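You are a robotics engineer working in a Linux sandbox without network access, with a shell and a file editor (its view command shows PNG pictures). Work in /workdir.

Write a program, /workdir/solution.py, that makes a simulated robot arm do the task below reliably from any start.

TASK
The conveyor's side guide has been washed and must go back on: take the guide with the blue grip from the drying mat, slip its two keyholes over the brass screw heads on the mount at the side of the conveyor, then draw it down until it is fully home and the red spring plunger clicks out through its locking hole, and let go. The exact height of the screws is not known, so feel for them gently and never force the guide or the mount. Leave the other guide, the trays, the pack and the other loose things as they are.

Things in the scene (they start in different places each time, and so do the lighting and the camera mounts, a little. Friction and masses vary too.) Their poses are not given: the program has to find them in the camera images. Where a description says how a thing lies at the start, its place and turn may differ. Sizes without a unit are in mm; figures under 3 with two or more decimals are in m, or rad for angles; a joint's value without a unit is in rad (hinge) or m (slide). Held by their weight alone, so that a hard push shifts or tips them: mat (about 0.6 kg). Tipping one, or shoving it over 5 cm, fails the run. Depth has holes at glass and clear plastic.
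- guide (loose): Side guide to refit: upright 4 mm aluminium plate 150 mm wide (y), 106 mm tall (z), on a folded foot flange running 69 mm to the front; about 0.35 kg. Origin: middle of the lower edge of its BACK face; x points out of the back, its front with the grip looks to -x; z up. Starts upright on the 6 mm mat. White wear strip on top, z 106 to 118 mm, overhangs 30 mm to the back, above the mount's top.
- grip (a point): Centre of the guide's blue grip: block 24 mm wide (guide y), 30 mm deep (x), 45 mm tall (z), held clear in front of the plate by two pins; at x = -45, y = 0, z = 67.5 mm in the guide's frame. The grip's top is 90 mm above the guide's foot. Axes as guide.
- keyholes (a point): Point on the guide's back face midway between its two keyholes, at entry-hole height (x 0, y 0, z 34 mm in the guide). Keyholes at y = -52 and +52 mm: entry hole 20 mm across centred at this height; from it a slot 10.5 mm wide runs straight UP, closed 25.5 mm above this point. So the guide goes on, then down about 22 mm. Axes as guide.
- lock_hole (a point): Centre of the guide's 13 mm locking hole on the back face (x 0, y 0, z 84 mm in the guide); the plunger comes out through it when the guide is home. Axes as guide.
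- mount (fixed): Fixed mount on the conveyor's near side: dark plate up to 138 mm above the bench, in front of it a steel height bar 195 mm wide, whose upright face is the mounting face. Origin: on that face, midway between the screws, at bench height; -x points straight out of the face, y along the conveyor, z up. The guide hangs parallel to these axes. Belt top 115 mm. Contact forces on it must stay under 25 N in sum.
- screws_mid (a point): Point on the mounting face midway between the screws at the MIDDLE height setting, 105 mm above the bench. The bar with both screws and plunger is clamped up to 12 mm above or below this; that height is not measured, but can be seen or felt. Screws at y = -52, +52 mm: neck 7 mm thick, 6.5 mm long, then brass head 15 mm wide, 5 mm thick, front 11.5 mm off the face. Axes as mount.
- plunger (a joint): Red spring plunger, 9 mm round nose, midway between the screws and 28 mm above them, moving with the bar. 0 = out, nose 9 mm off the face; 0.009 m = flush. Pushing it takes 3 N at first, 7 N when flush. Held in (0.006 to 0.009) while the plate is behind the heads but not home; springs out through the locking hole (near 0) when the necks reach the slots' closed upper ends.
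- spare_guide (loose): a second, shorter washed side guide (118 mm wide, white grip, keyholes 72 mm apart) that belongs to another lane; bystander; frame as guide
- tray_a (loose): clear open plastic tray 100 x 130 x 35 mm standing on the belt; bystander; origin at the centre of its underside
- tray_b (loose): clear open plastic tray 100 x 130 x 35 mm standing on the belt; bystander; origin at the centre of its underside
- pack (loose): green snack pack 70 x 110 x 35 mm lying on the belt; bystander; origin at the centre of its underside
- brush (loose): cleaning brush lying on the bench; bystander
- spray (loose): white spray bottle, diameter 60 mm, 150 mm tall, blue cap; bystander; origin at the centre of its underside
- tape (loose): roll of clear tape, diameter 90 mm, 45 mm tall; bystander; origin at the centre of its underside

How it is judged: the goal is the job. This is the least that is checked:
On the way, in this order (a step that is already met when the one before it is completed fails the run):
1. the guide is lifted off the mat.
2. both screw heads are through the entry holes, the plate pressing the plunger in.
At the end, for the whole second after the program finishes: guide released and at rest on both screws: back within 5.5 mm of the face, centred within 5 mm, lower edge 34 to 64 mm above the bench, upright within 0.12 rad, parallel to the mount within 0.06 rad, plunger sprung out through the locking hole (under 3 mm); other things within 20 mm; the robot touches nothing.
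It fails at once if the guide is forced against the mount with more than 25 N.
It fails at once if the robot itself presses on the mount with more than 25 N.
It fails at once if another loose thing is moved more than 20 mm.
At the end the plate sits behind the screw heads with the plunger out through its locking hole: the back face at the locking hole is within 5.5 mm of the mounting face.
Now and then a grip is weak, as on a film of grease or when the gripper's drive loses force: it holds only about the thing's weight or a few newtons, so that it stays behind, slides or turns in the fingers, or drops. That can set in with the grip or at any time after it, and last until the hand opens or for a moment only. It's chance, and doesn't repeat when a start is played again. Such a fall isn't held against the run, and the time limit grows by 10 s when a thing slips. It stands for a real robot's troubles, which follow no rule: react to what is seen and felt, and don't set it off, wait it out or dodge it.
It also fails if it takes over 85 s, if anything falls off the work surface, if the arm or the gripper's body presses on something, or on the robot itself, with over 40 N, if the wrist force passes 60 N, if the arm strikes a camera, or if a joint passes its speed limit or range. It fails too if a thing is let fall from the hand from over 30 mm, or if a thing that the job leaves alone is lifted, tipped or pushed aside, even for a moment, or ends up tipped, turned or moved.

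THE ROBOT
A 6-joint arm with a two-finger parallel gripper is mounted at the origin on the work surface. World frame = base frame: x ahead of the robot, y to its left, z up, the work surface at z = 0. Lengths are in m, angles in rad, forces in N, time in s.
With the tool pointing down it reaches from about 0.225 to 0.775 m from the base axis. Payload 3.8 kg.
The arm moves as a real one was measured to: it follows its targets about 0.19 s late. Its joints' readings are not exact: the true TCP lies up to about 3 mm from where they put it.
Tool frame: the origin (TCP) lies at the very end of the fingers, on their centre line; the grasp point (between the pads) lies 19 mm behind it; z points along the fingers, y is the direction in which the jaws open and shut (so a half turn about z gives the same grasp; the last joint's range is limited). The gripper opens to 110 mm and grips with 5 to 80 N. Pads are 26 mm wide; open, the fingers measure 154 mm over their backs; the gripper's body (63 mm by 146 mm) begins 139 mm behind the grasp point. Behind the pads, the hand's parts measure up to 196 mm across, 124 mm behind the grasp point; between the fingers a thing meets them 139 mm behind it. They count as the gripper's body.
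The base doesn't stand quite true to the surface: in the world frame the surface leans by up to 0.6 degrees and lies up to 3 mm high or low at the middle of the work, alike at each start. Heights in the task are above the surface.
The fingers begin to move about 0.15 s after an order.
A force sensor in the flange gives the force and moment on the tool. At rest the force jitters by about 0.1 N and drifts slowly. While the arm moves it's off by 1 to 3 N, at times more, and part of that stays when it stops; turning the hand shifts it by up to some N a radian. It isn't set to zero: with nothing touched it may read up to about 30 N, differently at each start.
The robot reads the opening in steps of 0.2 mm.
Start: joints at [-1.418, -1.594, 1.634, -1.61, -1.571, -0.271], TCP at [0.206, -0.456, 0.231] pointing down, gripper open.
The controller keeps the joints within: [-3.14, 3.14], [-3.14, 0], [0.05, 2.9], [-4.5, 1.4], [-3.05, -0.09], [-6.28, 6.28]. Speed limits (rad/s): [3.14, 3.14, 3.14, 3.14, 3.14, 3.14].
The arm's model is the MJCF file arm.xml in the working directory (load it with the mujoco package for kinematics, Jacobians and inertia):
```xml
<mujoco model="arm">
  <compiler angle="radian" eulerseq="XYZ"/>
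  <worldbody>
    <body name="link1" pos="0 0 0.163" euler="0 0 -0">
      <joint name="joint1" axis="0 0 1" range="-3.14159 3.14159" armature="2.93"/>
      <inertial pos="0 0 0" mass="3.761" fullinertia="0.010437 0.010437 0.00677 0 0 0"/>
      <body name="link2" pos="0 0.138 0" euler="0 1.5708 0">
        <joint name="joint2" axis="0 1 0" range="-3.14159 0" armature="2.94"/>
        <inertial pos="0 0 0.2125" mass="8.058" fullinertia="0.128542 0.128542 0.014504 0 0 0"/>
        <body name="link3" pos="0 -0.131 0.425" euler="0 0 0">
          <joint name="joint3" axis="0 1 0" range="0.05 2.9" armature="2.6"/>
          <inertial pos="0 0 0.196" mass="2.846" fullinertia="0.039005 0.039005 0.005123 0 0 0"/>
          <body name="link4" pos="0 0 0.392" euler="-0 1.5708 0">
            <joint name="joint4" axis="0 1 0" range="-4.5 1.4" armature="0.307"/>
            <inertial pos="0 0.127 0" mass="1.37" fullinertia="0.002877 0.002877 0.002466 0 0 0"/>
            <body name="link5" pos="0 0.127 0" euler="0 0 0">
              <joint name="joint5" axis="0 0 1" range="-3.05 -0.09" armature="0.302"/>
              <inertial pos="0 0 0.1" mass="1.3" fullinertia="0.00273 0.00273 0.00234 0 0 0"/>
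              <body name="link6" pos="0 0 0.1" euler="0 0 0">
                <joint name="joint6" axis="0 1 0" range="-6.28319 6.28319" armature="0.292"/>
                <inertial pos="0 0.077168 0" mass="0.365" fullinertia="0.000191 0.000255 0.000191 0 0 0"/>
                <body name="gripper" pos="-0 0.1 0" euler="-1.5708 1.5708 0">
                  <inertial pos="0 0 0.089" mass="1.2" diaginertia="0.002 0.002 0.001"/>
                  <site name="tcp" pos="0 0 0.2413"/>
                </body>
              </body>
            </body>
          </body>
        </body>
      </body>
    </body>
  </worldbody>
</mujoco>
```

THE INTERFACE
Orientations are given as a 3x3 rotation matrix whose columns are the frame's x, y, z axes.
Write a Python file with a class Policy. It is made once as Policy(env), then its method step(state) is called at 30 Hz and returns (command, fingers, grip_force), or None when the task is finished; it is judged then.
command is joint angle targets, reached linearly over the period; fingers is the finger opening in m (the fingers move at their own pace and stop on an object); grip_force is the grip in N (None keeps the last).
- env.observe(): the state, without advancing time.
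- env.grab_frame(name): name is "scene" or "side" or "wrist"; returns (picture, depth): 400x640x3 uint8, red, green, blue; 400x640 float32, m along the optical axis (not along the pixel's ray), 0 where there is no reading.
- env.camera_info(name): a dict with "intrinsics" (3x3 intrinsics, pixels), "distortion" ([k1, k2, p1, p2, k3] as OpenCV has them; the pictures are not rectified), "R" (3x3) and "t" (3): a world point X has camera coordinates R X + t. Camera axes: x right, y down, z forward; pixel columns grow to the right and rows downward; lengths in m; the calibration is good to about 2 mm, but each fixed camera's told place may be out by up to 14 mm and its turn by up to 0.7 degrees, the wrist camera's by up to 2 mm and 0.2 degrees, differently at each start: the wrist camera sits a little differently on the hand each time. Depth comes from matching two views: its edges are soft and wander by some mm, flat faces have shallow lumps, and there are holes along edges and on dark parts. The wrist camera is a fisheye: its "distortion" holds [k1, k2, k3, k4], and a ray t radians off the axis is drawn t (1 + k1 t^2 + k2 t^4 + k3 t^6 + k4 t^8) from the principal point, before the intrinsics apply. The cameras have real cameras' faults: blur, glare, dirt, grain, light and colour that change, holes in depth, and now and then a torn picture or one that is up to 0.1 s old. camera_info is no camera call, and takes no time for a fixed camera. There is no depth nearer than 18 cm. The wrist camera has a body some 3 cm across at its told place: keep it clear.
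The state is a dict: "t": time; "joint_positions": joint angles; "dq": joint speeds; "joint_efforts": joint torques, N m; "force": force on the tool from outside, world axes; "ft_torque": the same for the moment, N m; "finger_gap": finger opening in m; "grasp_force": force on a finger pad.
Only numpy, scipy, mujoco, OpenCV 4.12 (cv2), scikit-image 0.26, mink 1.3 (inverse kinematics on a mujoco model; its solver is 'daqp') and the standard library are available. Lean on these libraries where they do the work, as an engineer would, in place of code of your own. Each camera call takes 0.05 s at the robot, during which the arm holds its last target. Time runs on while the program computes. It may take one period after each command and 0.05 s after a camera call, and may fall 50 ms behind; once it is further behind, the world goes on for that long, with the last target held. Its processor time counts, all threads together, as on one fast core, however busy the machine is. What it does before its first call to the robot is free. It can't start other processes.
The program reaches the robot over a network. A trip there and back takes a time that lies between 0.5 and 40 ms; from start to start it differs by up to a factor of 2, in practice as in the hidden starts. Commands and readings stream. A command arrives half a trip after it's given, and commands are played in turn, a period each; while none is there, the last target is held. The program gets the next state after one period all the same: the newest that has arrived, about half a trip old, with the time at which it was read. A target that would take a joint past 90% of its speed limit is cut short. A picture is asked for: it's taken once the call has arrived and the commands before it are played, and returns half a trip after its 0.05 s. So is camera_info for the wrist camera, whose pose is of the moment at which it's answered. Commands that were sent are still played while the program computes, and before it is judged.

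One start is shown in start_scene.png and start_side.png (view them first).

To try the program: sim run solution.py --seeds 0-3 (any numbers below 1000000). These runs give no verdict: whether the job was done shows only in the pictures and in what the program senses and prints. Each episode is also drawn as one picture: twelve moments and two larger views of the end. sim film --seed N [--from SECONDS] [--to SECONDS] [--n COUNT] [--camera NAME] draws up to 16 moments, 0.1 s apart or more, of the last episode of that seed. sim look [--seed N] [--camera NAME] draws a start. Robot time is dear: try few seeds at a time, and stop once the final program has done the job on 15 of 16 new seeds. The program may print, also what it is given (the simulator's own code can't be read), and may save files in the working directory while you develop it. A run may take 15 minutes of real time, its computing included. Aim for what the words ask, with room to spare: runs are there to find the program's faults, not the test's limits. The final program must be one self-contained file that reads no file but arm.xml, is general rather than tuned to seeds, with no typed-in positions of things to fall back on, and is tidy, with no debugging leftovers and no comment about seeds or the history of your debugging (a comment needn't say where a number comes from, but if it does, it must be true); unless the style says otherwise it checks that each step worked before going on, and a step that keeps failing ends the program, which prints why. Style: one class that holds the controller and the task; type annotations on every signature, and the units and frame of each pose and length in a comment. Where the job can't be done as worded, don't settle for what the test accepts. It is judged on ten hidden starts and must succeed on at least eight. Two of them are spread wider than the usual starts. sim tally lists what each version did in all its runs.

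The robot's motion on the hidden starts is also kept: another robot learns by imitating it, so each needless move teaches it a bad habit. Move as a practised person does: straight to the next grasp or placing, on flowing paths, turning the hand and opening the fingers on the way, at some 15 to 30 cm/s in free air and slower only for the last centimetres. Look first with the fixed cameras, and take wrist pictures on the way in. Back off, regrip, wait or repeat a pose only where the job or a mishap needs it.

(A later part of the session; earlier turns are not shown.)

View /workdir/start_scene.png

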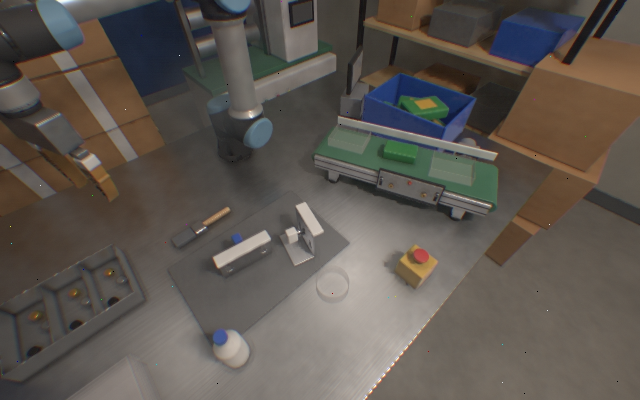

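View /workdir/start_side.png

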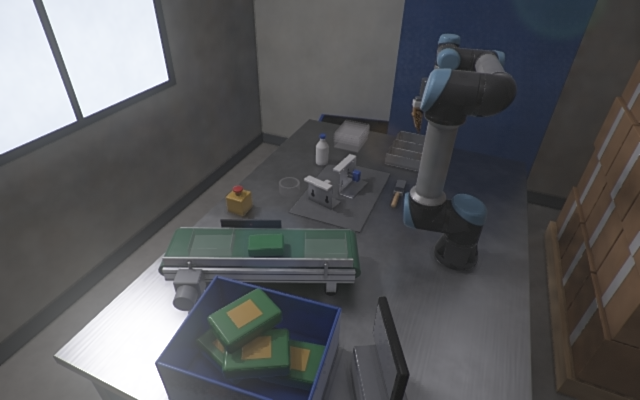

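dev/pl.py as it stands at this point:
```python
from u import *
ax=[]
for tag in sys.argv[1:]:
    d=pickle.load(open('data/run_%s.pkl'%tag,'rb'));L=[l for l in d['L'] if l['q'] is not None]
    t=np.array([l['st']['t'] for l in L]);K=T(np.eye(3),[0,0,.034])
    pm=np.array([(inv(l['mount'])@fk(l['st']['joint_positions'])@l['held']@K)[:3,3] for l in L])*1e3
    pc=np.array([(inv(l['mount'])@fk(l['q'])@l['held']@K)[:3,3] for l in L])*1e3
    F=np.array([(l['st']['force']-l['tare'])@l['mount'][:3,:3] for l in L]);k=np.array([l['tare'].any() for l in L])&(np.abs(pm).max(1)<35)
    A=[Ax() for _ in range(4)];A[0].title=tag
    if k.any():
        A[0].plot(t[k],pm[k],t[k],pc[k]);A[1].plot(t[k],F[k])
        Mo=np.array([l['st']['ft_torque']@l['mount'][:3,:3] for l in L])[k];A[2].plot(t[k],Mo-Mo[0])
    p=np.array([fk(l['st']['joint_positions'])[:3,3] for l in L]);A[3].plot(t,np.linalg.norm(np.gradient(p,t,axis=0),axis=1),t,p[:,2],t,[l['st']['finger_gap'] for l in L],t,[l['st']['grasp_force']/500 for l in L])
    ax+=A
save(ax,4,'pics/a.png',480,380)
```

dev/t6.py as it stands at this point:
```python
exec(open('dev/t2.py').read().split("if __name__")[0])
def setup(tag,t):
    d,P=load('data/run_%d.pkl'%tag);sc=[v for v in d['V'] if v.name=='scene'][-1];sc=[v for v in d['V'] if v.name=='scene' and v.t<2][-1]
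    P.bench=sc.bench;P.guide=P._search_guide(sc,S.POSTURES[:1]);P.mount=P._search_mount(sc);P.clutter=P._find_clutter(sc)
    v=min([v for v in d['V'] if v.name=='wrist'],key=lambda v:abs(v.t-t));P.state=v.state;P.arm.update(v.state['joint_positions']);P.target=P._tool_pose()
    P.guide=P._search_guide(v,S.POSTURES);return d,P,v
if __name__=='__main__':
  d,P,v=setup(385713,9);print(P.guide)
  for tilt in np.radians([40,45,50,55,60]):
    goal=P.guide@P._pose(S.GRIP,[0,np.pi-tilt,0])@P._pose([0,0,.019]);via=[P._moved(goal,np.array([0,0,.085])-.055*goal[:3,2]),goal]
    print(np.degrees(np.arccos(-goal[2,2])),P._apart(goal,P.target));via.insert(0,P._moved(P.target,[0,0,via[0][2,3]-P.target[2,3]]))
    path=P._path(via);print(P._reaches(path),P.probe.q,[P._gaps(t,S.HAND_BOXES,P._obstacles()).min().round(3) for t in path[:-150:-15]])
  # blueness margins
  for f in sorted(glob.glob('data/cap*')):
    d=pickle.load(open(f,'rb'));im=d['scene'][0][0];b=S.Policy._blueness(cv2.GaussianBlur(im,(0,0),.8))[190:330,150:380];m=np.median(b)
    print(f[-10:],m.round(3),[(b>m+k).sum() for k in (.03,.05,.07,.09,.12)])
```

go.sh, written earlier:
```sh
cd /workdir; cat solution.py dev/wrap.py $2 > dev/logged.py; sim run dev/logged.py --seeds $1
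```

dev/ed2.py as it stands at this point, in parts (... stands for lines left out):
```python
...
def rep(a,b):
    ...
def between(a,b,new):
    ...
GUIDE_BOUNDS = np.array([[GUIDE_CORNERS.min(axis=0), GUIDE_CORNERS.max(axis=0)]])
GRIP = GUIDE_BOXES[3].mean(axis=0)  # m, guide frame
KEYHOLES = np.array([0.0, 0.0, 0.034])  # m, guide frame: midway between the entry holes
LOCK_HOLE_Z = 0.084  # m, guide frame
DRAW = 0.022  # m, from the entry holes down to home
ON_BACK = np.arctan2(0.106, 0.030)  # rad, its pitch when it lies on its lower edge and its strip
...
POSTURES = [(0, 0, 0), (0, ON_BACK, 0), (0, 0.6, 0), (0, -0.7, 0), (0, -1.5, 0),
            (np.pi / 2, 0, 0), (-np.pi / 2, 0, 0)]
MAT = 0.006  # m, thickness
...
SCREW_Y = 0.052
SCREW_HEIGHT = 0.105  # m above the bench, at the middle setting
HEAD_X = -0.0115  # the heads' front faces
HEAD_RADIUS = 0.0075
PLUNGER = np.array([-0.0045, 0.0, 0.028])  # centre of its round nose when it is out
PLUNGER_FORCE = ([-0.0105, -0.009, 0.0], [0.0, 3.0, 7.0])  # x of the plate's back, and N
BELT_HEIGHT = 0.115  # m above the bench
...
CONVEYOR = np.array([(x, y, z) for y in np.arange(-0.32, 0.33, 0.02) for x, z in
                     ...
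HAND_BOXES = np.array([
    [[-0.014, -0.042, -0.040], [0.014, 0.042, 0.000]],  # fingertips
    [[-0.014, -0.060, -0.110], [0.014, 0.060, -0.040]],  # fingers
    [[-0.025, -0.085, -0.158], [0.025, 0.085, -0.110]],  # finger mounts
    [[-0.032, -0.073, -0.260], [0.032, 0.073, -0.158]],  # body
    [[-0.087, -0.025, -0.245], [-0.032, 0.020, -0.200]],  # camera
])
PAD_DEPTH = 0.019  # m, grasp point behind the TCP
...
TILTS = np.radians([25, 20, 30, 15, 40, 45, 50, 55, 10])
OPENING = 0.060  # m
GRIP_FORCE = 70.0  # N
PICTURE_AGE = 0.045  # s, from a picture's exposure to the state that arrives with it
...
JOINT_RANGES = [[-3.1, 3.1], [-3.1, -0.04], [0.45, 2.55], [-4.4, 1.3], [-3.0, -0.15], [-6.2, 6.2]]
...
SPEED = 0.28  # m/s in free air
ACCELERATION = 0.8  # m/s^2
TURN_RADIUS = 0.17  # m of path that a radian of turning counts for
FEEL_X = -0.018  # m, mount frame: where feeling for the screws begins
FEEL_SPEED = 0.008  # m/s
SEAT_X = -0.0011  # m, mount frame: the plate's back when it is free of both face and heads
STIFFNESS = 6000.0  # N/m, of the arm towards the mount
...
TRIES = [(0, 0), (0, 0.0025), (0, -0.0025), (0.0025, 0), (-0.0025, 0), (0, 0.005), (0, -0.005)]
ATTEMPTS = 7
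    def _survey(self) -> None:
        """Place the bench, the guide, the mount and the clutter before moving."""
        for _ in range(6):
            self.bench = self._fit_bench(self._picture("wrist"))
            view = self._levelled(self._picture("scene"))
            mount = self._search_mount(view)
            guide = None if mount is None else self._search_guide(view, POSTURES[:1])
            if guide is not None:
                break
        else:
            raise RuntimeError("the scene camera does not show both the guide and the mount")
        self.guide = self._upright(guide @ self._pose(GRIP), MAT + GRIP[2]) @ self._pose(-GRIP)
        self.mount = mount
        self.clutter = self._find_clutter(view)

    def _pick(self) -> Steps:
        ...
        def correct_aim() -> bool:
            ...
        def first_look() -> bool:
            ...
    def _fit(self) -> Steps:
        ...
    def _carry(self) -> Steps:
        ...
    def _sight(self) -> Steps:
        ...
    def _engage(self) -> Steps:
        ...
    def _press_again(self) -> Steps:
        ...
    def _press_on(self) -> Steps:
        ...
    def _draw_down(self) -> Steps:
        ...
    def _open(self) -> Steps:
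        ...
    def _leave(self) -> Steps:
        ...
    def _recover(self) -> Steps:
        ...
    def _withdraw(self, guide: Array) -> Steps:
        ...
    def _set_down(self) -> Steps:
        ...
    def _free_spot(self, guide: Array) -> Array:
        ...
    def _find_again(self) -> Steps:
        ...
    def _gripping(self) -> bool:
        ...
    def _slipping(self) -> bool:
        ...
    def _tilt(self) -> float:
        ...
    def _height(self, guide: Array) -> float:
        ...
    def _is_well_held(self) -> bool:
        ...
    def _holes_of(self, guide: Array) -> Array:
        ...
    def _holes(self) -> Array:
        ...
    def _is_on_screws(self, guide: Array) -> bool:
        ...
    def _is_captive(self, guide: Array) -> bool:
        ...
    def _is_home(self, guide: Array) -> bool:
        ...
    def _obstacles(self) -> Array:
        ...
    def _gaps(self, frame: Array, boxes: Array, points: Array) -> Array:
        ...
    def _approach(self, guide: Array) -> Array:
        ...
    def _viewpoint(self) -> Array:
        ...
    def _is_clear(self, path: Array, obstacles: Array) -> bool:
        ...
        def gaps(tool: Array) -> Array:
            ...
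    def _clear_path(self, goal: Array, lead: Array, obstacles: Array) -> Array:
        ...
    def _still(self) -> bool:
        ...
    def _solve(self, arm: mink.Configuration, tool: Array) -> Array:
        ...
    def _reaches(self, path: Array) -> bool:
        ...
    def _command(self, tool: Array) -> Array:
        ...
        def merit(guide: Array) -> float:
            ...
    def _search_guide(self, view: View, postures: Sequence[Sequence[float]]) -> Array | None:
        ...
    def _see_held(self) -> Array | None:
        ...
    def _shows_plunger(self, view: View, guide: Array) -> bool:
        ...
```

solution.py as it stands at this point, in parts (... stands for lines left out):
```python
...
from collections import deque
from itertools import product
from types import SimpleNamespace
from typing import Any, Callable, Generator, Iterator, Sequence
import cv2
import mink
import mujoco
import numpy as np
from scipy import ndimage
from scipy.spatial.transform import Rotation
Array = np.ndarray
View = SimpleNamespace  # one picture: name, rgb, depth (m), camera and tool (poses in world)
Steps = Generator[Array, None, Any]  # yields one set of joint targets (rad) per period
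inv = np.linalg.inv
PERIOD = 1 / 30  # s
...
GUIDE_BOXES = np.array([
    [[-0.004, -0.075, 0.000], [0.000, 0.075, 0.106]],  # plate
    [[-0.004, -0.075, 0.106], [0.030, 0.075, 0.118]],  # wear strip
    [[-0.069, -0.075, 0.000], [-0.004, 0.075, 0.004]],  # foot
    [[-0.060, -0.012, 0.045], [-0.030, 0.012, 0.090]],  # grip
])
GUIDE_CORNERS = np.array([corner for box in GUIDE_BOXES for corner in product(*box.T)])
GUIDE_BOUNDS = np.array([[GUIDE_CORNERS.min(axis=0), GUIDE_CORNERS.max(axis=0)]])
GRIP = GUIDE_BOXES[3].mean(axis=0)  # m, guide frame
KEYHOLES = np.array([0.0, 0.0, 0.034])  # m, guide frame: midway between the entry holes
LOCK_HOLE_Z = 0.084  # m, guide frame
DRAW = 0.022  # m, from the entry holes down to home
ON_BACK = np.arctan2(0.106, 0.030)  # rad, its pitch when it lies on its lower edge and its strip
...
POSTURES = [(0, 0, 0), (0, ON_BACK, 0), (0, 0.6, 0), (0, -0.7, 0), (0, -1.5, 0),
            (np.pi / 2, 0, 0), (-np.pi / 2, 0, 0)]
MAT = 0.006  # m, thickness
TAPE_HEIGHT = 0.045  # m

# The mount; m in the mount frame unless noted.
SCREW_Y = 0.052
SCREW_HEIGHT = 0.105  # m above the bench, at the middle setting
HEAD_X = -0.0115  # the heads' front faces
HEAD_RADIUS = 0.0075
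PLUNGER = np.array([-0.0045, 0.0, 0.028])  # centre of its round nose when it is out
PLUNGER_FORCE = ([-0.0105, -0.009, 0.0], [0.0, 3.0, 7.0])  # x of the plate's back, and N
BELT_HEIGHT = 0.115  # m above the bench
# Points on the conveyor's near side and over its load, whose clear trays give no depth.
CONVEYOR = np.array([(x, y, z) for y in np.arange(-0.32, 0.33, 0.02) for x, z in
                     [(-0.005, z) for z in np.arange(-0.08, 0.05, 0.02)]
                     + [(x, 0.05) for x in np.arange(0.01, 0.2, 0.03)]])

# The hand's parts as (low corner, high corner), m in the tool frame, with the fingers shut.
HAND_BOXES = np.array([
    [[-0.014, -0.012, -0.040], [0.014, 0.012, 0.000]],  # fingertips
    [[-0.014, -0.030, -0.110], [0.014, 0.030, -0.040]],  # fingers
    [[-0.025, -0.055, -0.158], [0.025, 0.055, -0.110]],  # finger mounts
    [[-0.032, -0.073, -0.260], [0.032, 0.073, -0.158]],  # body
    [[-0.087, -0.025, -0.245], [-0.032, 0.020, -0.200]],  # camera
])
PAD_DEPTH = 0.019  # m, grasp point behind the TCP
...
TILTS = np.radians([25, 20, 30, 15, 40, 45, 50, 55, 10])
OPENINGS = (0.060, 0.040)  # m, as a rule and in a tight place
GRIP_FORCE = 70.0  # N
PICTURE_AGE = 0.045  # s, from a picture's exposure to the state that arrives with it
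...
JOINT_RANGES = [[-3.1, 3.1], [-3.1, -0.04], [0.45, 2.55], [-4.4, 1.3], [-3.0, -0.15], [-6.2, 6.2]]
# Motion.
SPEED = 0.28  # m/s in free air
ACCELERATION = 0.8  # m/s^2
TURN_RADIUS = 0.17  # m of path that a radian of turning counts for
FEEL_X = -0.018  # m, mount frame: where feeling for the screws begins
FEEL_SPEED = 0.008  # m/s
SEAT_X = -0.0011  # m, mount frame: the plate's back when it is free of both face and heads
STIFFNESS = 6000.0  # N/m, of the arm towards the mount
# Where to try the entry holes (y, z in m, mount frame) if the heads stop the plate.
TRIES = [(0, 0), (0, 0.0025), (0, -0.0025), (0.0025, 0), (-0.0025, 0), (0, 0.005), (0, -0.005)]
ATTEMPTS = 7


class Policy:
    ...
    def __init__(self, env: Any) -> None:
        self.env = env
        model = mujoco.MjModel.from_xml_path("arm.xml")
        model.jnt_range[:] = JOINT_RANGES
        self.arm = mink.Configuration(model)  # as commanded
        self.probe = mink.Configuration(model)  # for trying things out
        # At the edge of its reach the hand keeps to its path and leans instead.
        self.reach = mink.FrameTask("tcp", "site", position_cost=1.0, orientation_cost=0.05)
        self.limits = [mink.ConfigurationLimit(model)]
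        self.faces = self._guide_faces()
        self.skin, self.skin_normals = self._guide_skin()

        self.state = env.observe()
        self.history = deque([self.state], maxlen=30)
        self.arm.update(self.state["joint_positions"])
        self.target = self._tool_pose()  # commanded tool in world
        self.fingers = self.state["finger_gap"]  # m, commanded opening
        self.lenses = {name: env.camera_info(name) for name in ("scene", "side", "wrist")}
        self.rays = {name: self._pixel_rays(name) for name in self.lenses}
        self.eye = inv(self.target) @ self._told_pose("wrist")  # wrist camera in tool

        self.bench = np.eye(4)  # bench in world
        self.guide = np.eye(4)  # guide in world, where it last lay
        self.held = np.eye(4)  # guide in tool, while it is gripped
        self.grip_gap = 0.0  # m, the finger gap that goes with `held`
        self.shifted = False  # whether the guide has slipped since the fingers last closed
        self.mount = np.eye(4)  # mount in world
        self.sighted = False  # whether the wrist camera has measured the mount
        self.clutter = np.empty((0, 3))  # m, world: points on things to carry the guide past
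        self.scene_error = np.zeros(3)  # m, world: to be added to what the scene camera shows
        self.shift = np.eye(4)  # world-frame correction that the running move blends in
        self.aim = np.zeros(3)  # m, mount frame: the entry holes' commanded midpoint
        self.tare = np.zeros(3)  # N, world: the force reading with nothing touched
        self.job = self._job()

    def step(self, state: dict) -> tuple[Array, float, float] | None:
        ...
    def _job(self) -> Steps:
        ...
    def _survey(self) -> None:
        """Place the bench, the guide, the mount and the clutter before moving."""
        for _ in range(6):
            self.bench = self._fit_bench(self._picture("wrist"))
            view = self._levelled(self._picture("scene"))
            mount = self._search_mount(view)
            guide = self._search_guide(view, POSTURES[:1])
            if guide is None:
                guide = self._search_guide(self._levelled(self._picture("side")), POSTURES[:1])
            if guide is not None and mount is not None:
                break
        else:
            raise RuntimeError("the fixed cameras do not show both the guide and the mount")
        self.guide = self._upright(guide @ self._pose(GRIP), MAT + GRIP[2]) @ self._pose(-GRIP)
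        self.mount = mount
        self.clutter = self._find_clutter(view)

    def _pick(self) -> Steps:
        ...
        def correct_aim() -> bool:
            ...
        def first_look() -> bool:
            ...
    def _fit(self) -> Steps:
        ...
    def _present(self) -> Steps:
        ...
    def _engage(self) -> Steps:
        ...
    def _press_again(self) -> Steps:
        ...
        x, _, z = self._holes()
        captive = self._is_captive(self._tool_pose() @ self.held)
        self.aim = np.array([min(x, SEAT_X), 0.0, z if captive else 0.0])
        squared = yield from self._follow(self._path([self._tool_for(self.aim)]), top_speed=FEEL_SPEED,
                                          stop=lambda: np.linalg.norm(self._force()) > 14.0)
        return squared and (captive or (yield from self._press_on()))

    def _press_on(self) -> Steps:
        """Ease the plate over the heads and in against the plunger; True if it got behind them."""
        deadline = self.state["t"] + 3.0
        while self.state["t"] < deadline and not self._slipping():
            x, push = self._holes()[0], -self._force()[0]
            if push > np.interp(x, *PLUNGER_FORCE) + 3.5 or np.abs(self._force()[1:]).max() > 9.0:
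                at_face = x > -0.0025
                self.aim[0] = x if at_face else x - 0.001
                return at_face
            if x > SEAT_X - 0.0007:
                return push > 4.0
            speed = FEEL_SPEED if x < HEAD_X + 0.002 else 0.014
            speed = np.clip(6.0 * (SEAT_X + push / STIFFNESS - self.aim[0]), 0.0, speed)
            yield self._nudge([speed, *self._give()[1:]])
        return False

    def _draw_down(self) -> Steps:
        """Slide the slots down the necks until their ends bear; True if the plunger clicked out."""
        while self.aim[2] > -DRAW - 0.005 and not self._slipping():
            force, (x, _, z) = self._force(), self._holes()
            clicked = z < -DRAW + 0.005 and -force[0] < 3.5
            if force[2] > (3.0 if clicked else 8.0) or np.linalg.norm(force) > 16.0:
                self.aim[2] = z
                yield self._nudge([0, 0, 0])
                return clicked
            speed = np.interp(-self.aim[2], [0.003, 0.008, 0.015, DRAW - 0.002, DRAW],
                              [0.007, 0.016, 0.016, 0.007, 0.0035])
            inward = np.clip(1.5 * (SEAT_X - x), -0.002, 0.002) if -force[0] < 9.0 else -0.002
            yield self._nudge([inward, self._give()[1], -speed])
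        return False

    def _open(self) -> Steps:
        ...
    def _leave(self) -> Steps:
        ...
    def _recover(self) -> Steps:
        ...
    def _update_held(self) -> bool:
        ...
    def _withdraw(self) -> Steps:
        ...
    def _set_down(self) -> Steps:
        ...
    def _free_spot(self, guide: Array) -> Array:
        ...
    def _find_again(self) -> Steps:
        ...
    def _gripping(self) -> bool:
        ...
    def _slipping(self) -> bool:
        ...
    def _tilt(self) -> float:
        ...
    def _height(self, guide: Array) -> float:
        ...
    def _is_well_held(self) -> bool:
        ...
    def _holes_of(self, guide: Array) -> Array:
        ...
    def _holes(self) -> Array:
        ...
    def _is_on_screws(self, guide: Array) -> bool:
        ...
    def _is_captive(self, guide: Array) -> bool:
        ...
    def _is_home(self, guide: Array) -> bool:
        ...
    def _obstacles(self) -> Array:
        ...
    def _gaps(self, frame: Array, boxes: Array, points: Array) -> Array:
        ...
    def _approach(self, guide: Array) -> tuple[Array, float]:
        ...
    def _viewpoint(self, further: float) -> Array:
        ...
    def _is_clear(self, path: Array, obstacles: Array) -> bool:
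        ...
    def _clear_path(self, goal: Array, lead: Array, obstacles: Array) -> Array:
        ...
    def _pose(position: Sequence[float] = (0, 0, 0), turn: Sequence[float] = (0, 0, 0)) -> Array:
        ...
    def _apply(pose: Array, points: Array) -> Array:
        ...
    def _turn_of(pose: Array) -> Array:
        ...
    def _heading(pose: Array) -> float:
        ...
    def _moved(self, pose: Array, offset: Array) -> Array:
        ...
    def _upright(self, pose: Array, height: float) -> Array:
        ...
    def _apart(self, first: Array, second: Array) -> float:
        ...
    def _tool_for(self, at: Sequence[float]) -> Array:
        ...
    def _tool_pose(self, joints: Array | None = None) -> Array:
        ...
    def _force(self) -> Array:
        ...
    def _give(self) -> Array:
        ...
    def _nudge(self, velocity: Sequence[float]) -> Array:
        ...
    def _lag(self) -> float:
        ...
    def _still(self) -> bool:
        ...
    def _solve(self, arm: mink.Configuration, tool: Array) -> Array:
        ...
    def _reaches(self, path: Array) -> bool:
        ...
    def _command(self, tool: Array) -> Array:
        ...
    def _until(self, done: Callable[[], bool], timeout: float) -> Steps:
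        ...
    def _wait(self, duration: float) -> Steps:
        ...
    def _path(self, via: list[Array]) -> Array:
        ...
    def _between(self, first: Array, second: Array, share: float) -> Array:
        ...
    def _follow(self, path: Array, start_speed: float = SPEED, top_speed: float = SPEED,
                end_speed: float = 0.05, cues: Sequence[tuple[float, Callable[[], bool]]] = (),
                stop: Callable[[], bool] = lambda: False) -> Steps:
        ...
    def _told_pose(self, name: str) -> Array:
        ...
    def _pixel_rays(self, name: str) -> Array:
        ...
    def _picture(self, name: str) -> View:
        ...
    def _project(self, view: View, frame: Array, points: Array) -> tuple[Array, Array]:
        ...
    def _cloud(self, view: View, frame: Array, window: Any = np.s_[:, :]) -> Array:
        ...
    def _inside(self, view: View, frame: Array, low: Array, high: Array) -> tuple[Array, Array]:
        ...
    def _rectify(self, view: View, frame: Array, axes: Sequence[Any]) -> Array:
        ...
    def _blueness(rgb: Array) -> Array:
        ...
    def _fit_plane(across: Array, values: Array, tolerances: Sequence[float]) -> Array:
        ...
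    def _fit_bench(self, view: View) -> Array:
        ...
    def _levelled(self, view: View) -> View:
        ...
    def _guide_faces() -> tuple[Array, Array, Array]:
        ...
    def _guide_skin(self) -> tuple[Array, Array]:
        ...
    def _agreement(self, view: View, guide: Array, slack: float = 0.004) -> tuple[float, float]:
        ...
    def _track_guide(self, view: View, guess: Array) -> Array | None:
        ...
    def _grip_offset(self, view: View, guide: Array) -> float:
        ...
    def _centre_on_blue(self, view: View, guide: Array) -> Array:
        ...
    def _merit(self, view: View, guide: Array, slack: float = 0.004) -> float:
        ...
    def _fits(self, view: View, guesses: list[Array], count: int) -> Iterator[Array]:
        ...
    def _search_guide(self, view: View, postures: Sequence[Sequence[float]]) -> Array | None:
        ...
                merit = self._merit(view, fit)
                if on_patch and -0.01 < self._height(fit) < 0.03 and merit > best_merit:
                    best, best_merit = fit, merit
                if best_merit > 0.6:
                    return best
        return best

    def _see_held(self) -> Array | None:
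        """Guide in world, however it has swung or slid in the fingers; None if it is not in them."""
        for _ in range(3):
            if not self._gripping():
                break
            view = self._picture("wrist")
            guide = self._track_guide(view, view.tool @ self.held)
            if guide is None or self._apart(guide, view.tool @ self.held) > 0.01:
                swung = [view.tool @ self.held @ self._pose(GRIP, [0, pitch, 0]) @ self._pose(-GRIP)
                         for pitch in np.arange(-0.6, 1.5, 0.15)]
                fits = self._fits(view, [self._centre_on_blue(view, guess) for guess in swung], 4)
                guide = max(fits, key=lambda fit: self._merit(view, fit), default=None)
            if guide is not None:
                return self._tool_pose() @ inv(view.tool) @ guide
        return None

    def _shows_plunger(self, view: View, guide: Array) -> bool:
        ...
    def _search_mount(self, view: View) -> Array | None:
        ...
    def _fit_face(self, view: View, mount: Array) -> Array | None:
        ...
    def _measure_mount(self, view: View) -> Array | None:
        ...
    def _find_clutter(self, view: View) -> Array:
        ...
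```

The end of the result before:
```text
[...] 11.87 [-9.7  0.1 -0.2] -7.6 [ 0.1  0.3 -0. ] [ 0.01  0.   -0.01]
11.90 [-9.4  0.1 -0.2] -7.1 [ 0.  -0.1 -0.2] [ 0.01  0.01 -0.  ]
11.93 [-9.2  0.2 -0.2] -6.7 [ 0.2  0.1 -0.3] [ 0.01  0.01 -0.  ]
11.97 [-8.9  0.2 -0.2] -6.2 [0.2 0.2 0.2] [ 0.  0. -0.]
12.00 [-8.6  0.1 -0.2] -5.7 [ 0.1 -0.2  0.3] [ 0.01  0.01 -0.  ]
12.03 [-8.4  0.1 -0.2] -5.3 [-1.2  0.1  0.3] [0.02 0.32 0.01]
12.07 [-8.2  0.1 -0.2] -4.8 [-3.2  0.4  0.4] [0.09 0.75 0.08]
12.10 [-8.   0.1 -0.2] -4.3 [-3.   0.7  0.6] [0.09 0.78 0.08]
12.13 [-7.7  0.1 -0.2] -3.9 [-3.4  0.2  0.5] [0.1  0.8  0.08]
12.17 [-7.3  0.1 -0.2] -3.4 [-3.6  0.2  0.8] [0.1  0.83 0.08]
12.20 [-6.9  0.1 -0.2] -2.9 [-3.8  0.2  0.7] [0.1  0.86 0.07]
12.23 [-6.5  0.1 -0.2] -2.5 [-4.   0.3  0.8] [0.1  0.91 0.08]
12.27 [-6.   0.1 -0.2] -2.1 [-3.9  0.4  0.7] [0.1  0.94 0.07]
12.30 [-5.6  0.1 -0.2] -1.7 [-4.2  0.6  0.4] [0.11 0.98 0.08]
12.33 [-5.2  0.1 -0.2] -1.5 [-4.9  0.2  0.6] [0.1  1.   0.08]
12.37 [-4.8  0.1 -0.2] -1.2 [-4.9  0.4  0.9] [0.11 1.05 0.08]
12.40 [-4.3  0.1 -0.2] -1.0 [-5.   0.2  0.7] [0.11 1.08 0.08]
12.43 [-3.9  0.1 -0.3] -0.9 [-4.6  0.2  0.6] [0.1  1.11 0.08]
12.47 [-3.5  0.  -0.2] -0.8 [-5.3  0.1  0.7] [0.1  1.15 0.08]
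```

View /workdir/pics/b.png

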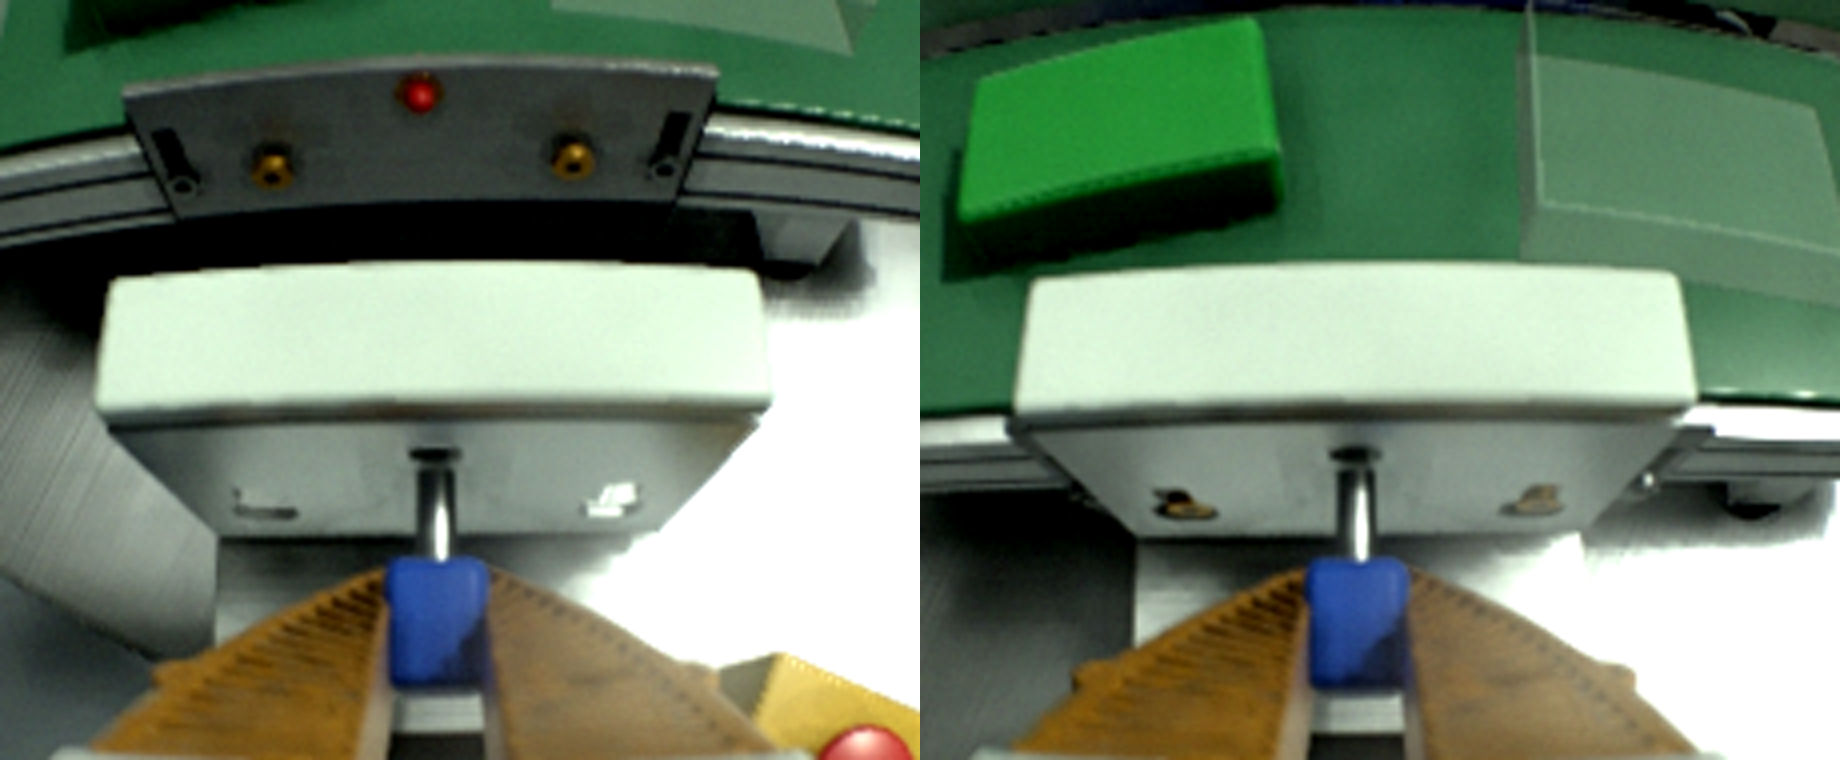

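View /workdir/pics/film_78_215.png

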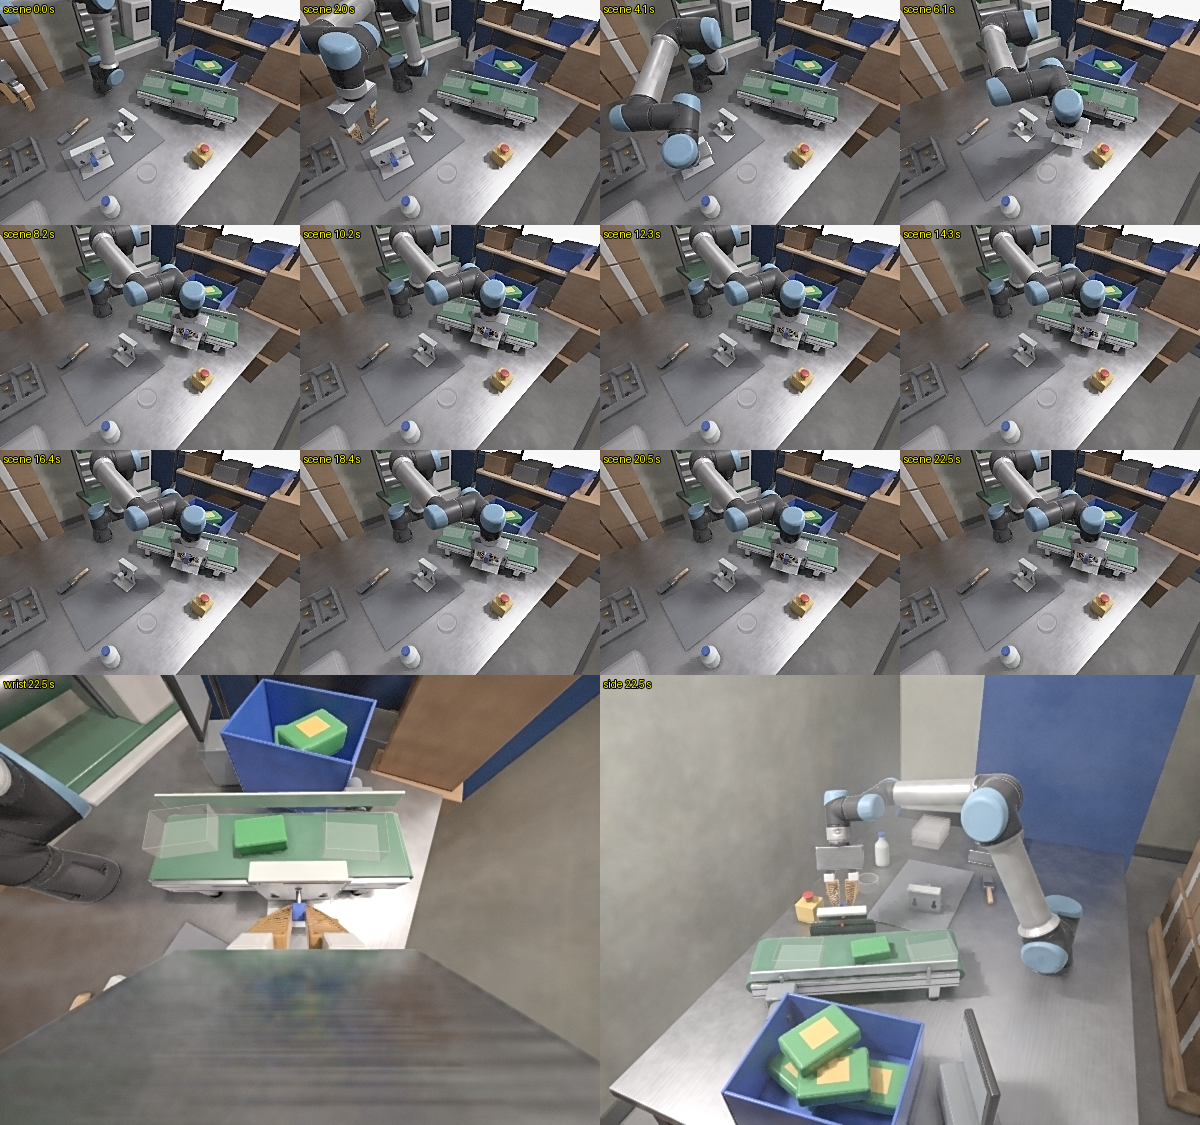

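```bash
cd /workdir; cat > dev/probe.py <<'E'

_Log=Policy
class Policy(_Log):
    def _press_on(s):
        t0=s.state['t']
        while s.state['t']<t0+8:
            x,push=s._holes()[0],-s._force()[0]
            if x>SEAT_X-.0005:break
            yield s._nudge([np.clip(.0007*(16-push),-.003,.005 if x>-.0105 else .007) if s.aim[0]<SEAT_X+push/STIFFNESS else 0,0,0])
        print('reached',s._holes(),s._force())
        if x<-.003:raise RuntimeError('probe')
        return True
E
bash dev/go.sh 215-215 dev/probe.py; python dev/pl.py 379102
```

View /workdir/pics/a.png

```text
seed 215: ran (18.19 s, 0.32 s of it while the program computed)
  peaks (forces smoothed over 0.04 s; joint_speed as a share of its limit): {'wrist_N': 12.26, 'joint_speed': 0.53}
  printed:
    2.52 track d [ 1.8 13.5 -0.6] [-6.  3. 35.] [0.88 0.  ]
    2.98 track d [-0.2 -0.8  0.1] [-6.  2. -4.] [0.96 0.  ]
    4.88 track d [-5.2 -1.6 -4. ] [-4. 79.  6.] [0.93 0.  ]
    4.88 track d [ 0.6 -2.2  2.7] [ -4. -71.   5.] [0.94 0.  ]
    4.88 track d [10.8 -2.1 10. ] [  -4. -221.    5.] [0.94 0.  ]
    4.88 track d [-10.8  -2.2  -3.3] [-4. 80.  5.] [0.94 0.  ]
    4.88 track d [-22.8  -2.2  -7.5] [ -3. 229.   5.] [0.94 0.  ]
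    5.13 track d [-0.   0.   0.1] [-0.  0.  1.] [0.92 0.01]
    The guide shifted in the fingers but holds; going on.
    7.99 track d [ 0.   0.1 -0.1] [-0. -1. -1.] [0.94 0.  ]
    7.99 mount d [2.2 6.5 7.9] [-8.  3. 37.] h 0.115
    reached [-1.59129348e-03  4.99290194e-05 -3.29110372e-04] [-10.1230572    0.90252792   2.01970502]
    15.42 track d [ 0.5 -0.1  0.4] [ 1. -8. -1.] [0.9 0. ]
    16.88 track d [ 1.5  0.2 -0.2] [  0. -54.   6.] [0.95 0.  ]
    Done: plunger out; locking hole 4.0 mm off the face and -0.0 mm off centre, lower edge 58 mm above the bench.
    tag 379102
seed 215 drawn, picture: /workdir/pics/film_79_215.png
1 run
```

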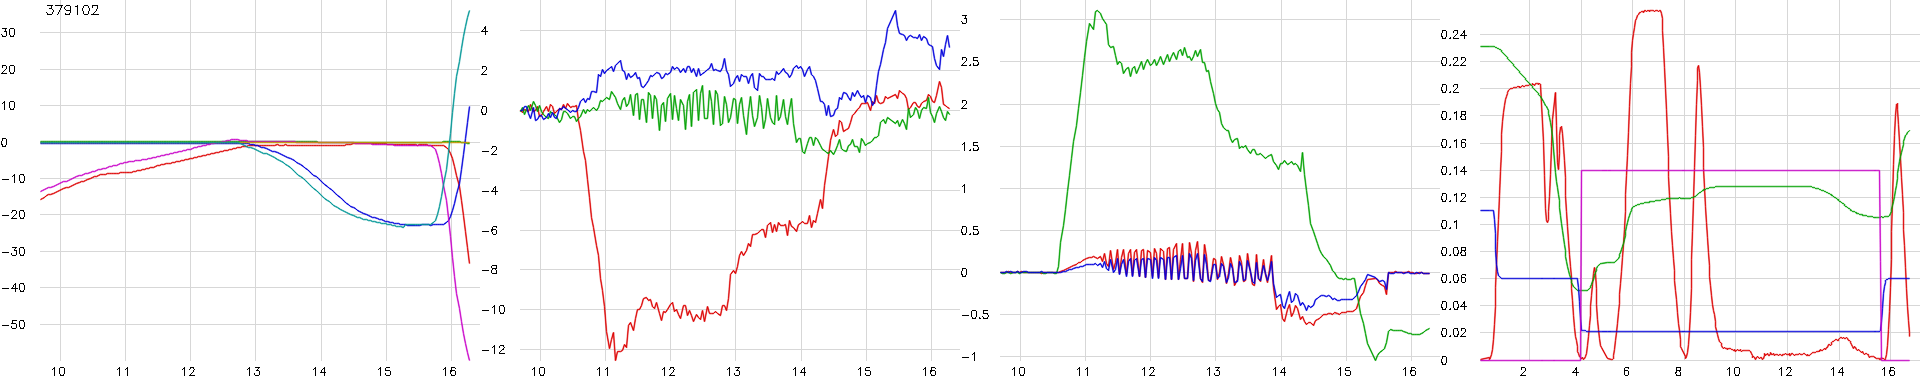

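```bash
cd /workdir; cat > dev/t13.py <<'E'
import sys;sys.path.insert(0,'dev')
from t6 import *
r=[];r2=[]
for tag in (379102,352468,355524,365511,361330,376509):
    d,P=load('data/run_%d.pkl'%tag);v=[v for v in d['V'] if v.name=='wrist'][-1];P.state=v.state;P.bench=v.bench;P.mount=v.mount
    g=P._track_guide(v,P.mount@T(np.eye(3),[0,0,-.056]))
    # picture resampled on the horizontal plane through the plunger's axis (mount frame)
    xs=np.linspace(.02,-.03,251);im=P._rectify(v,P.mount,[xs,np.linspace(.025,-.025,251),.028]).clip(0,255)
    red=(im[...,0]-im[...,1])/(im.sum(2)+30);red-=np.median(red);w=np.maximum(red-red.max()*.5,0);pr=red[:,110:140].mean(1);k=np.flatnonzero(pr>pr.max()/2)
    print(tag,'h %.4f'%(inv(P.bench)@P.mount)[2,3],'red centre %.1f'%(1e3*(w.sum(1)@xs)/w.sum()),'from %.1f to %.1f'%(xs[k[0]]*1e3,xs[k[-1]]*1e3),red.max().round(2))
    r.append(cv2.resize((im*min(2.5,200/np.percentile(im,80))).clip(0,255).astype('u1')[...,::-1],(310,310)))
cv2.imwrite('pics/b.png',np.hstack(r))
E
python dev/t13.py
```

View /workdir/pics/b.png

```text
379102 h 0.1150 red centre -1.3 from 0.6 to -3.2 0.35
352468 h 0.1157 red centre -2.8 from -1.8 to -4.2 0.36
355524 h 0.1154 red centre -2.1 from -0.6 to -3.4 0.62
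365511 h 0.1063 red centre -2.4 from -1.0 to -4.0 0.15
361330 h 0.1108 red centre -2.2 from -0.4 to -4.6 0.26
376509 h 0.0947 red centre -2.7 from -1.8 to -3.6 0.52
```

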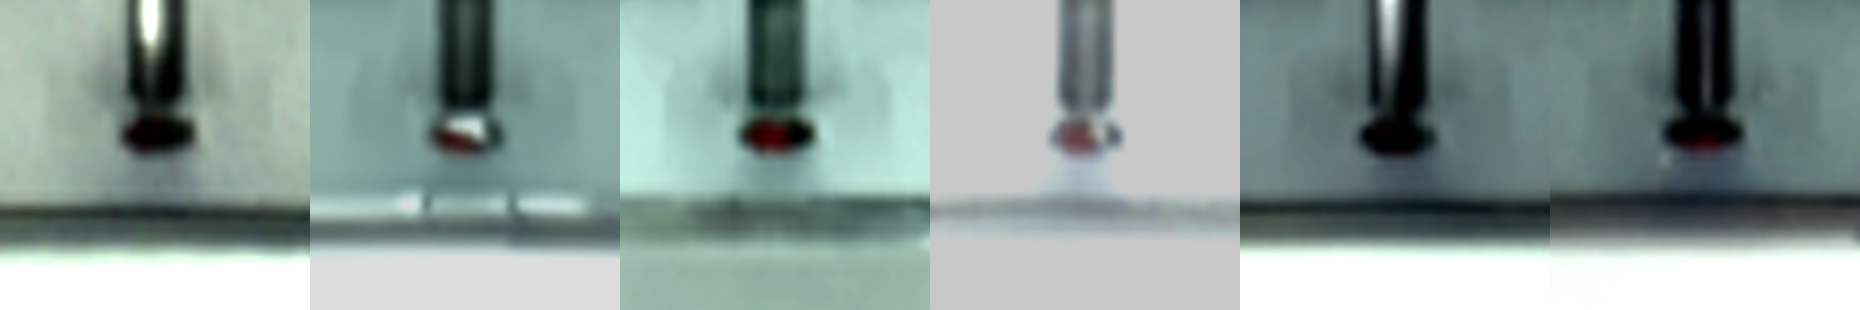

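```bash
cd /workdir; python - <<'E'
s=open('solution.py').read()
def rep(a,b):
    global s
    assert s.count(a)==1,a; s=s.replace(a,b)
def between(a,b,new):
    global s
    i=s.index(a);j=s.index(b,i);s=s[:i]+new+s[j:]
between("    def _press_on","    def _draw_down",'''    def _press_on(self) -> Steps:
        """Ease the plate over the heads and in against the plunger; True if it got behind them."""
        deadline = self.state["t"] + 5.0
        while self.state["t"] < deadline and not self._slipping():
            x, push = self._holes()[0], -self._force()[0]
            # A touch at the heads' fronts means a miss; beyond them the plunger may be stiff.
            if push > (3.5 if x < HEAD_X + 0.0012 else MAX_PUSH) or np.abs(self._force()[1:]).max() > 9.0:
                at_face = x > -0.0025
                self.aim[0] = x if at_face else x - 0.001
                return at_face
            if x > SEAT_X - 0.0007:
                return push > 4.0
            # Keeping the target only a little ahead of the hand bounds the force despite the lag.
            room = min((x + MAX_PUSH / STIFFNESS - self.aim[0]) / PERIOD,
                       6.0 * (SEAT_X + push / STIFFNESS - self.aim[0]))
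            speed = np.clip(room, 0.0, FEEL_SPEED if x < HEAD_X + 0.002 else 0.014)
            yield self._nudge([speed, *self._give()[1:]])
        return False

''')
rep("PLUNGER_FORCE = ([-0.0105, -0.009, 0.0], [0.0, 3.0, 7.0])  # x of the plate's back, and N\n","")
rep("STIFFNESS = 6000.0","MAX_PUSH = 15.0  # N, against the mount\nSTIFFNESS = 6000.0")
rep("np.linalg.norm(force) > 16.0","np.linalg.norm(force) > MAX_PUSH + 1.0")
rep('''                guide = self._search_guide(self._levelled(self._picture("side")), POSTURES[:1])
''','''                guide = self._search_strip(view)
''')
rep("the fixed cameras do not show both","the scene camera does not show both")
rep('for name in ("scene", "side", "wrist")}','for name in ("scene", "wrist")}')
rep("    def _see_held(self)",'''    def _search_strip(self, view: View) -> Array | None:
        """Upright guide in world by shape alone, for when glare hides the blue: its strip is the longer."""
        cloud = self._cloud(view, self.bench)
        low, high = GUIDE_BOXES[1]
        labels, _ = ndimage.label(np.abs(cloud[..., 2] - MAT - high[2]) < 0.007)
        guesses = []
        for label in np.flatnonzero(np.bincount(labels.ravel()) >= 150)[1:]:
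            top = cloud[labels == label][:, :2]
            variances, axes = np.linalg.eigh(np.cov(top.T))
            width, length = np.sqrt(12 * variances)
            if 0.02 < width < 0.045 and 0.13 < length < 0.165:
                guesses += [self.bench @ self._pose([*top.mean(axis=0), MAT], [0, 0, np.arctan2(y, x)])
                            @ self._pose([-(low[0] + high[0]) / 2, 0, 0])
                            for x, y in (axes[:, 0], -axes[:, 0])]
        return max(self._fits(view, guesses, 4), key=lambda fit: self._merit(view, fit), default=None)

    def _see_held(self)''')
open('solution.py','w').write(s)
E
awk 'length>110{print FILENAME":"NR": "length}' solution.py
cat > dev/t14.py <<'E'
import sys;sys.path.insert(0,'dev')
from t6 import *
exec(open('dev/t3.py').read().split('def go')[0].replace('class Env','class Env2'))
def show(n,P,v):
    a,b=P._search_guide(v,S.POSTURES[:1]),P._search_strip(v)
    print(n,a is not None,None if b is None else (b[:3,3].round(3),round(P._merit(v,b),2),None if a is None else round(P._apart(a,b),4)))
for f in sorted(glob.glob('data/cap*')):
    P=S.Policy(Env2(pickle.load(open(f,'rb'))));P.bench=P._fit_bench(P._picture('wrist'));show(f[-10:],P,P._levelled(P._picture('scene')))
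for tag in (375086,379102):
    d,P=load('data/run_%d.pkl'%tag);v=[v for v in d['V'] if v.name=='scene'][0];P.bench=v.bench;show(tag,P,v)
E
python dev/t14.py; bash dev/go.sh 203-203; bash dev/go.sh 215-215;  python dev/pl.py 375086 379102
```

View /workdir/pics/a.png

```text
286532.pkl True (array([ 0.48 , -0.114,  0.002]), 0.69, 0.0001)
286724.pkl True (array([ 0.534, -0.16 ,  0.005]), 0.65, 0.0001)
287245.pkl True (array([ 0.594, -0.263,  0.   ]), 0.7, 0.0005)
287394.pkl True (array([ 0.472, -0.193,  0.004]), 0.69, 0.0007)
300260.pkl True (array([ 0.557, -0.345,  0.   ]), 0.75, 0.0003)
336784.pkl True (array([ 0.469, -0.12 ,  0.   ]), 0.73, 0.0001)
340118.pkl True (array([ 0.446, -0.141,  0.003]), 0.6, 0.0006)
352468.pkl True (array([ 0.414, -0.093,  0.001]), 0.59, 0.0008)
355524.pkl True (array([ 0.53 , -0.121,  0.004]), 0.88, 0.0)
358961.pkl True (array([ 0.515, -0.119,  0.003]), 0.79, 0.001)
361118.pkl True (array([ 0.558, -0.279,  0.002]), 0.77, 0.0005)
366760.pkl True (array([ 0.547, -0.264,  0.003]), 0.84, 0.0003)
379168.pkl True (array([ 0.542, -0.301,  0.002]), 0.72, 0.0007)
381568.pkl True (array([ 0.62 , -0.229,  0.005]), 0.73, 0.0006)
387394.pkl True (array([ 0.554, -0.223,  0.   ]), 0.85, 0.0006)
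390034.pkl True (array([ 0.443, -0.286,  0.002]), 0.75, 0.0005)
393371.pkl True (array([ 0.552, -0.156,  0.001]), 0.63, 0.0)
395108.pkl True (array([ 0.489, -0.229,  0.004]), 0.69, 0.0005)
400919.pkl True (array([ 0.513, -0.173,  0.   ]), 0.77, 0.0004)
407624.pkl True (array([ 0.484, -0.34 ,  0.003]), 0.75, 0.0011)
409667.pkl True (array([ 0.495, -0.297,  0.001]), 0.72, 0.0005)
375086 False (array([ 0.542, -0.333,  0.   ]), 0.75, None)
379102 True (array([ 0.517, -0.308,  0.   ]), 0.75, 0.0009)
seed 203: ran (16.95 s, 0.12 s of it while the program computed)
  peaks (forces smoothed over 0.04 s; joint_speed as a share of its limit): {'wrist_N': 11.2, 'joint_speed': 0.46}
  printed:
    3.04 track d [-12.    3.6   0.7] [-7. -1. 16.] [0.96 0.  ]
    3.46 track d [-0.6 -0.1  0.3] [-8. -3.  2.] [0.96 0.  ]
    7.84 track d [-0.1 -1.  -0.7] [-2.  0.  4.] [0.93 0.  ]
    7.84 mount d [-2.4  2.7  6.8] [-7. -5. 13.] h 0.1112
    14.22 track d [-0.6 -0.2 -0.3] [ 1.  7. -2.] [0.91 0.  ]
    15.63 track d [2.9 0.2 0.4] [ -1. -69.   0.] [0.97 0.  ]
    Done: plunger out; locking hole 3.6 mm off the face and 0.0 mm off centre, lower edge 54 mm above the bench.
    tag 375086
seed 203 drawn, picture: /workdir/pics/film_80_203.png
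1 run
seed 215: ran (17.04 s, 0.08 s of it while the program computed)
  peaks (forces smoothed over 0.04 s; joint_speed as a share of its limit): {'wrist_N': 12.35, 'joint_speed': 0.53}
  printed:
    2.41 track d [ 1.7 13.7 -0.5] [-8.  6. 33.] [0.9 0. ]
    2.87 track d [-0.  -1.8  0.1] [ -6.   3. -12.] [0.97 0.  ]
    6.93 track d [-0.4 -1.  -0.5] [-3.  7. 11.] [0.92 0.  ]
    6.93 mount d [2.2 4.4 7.9] [-6.  3. 36.] h 0.115
    14.27 track d [0.2 0.1 0. ] [ 2. -2. -2.] [0.9 0. ]
    15.72 track d [1.9 0.3 0.1] [ -0. -60.  10.] [0.97 0.  ]
    Done: plunger out; locking hole 3.9 mm off the face and 0.1 mm off centre, lower edge 58 mm above the bench.
    tag 379102
seed 215 drawn, picture: /workdir/pics/film_81_215.png
1 run
```

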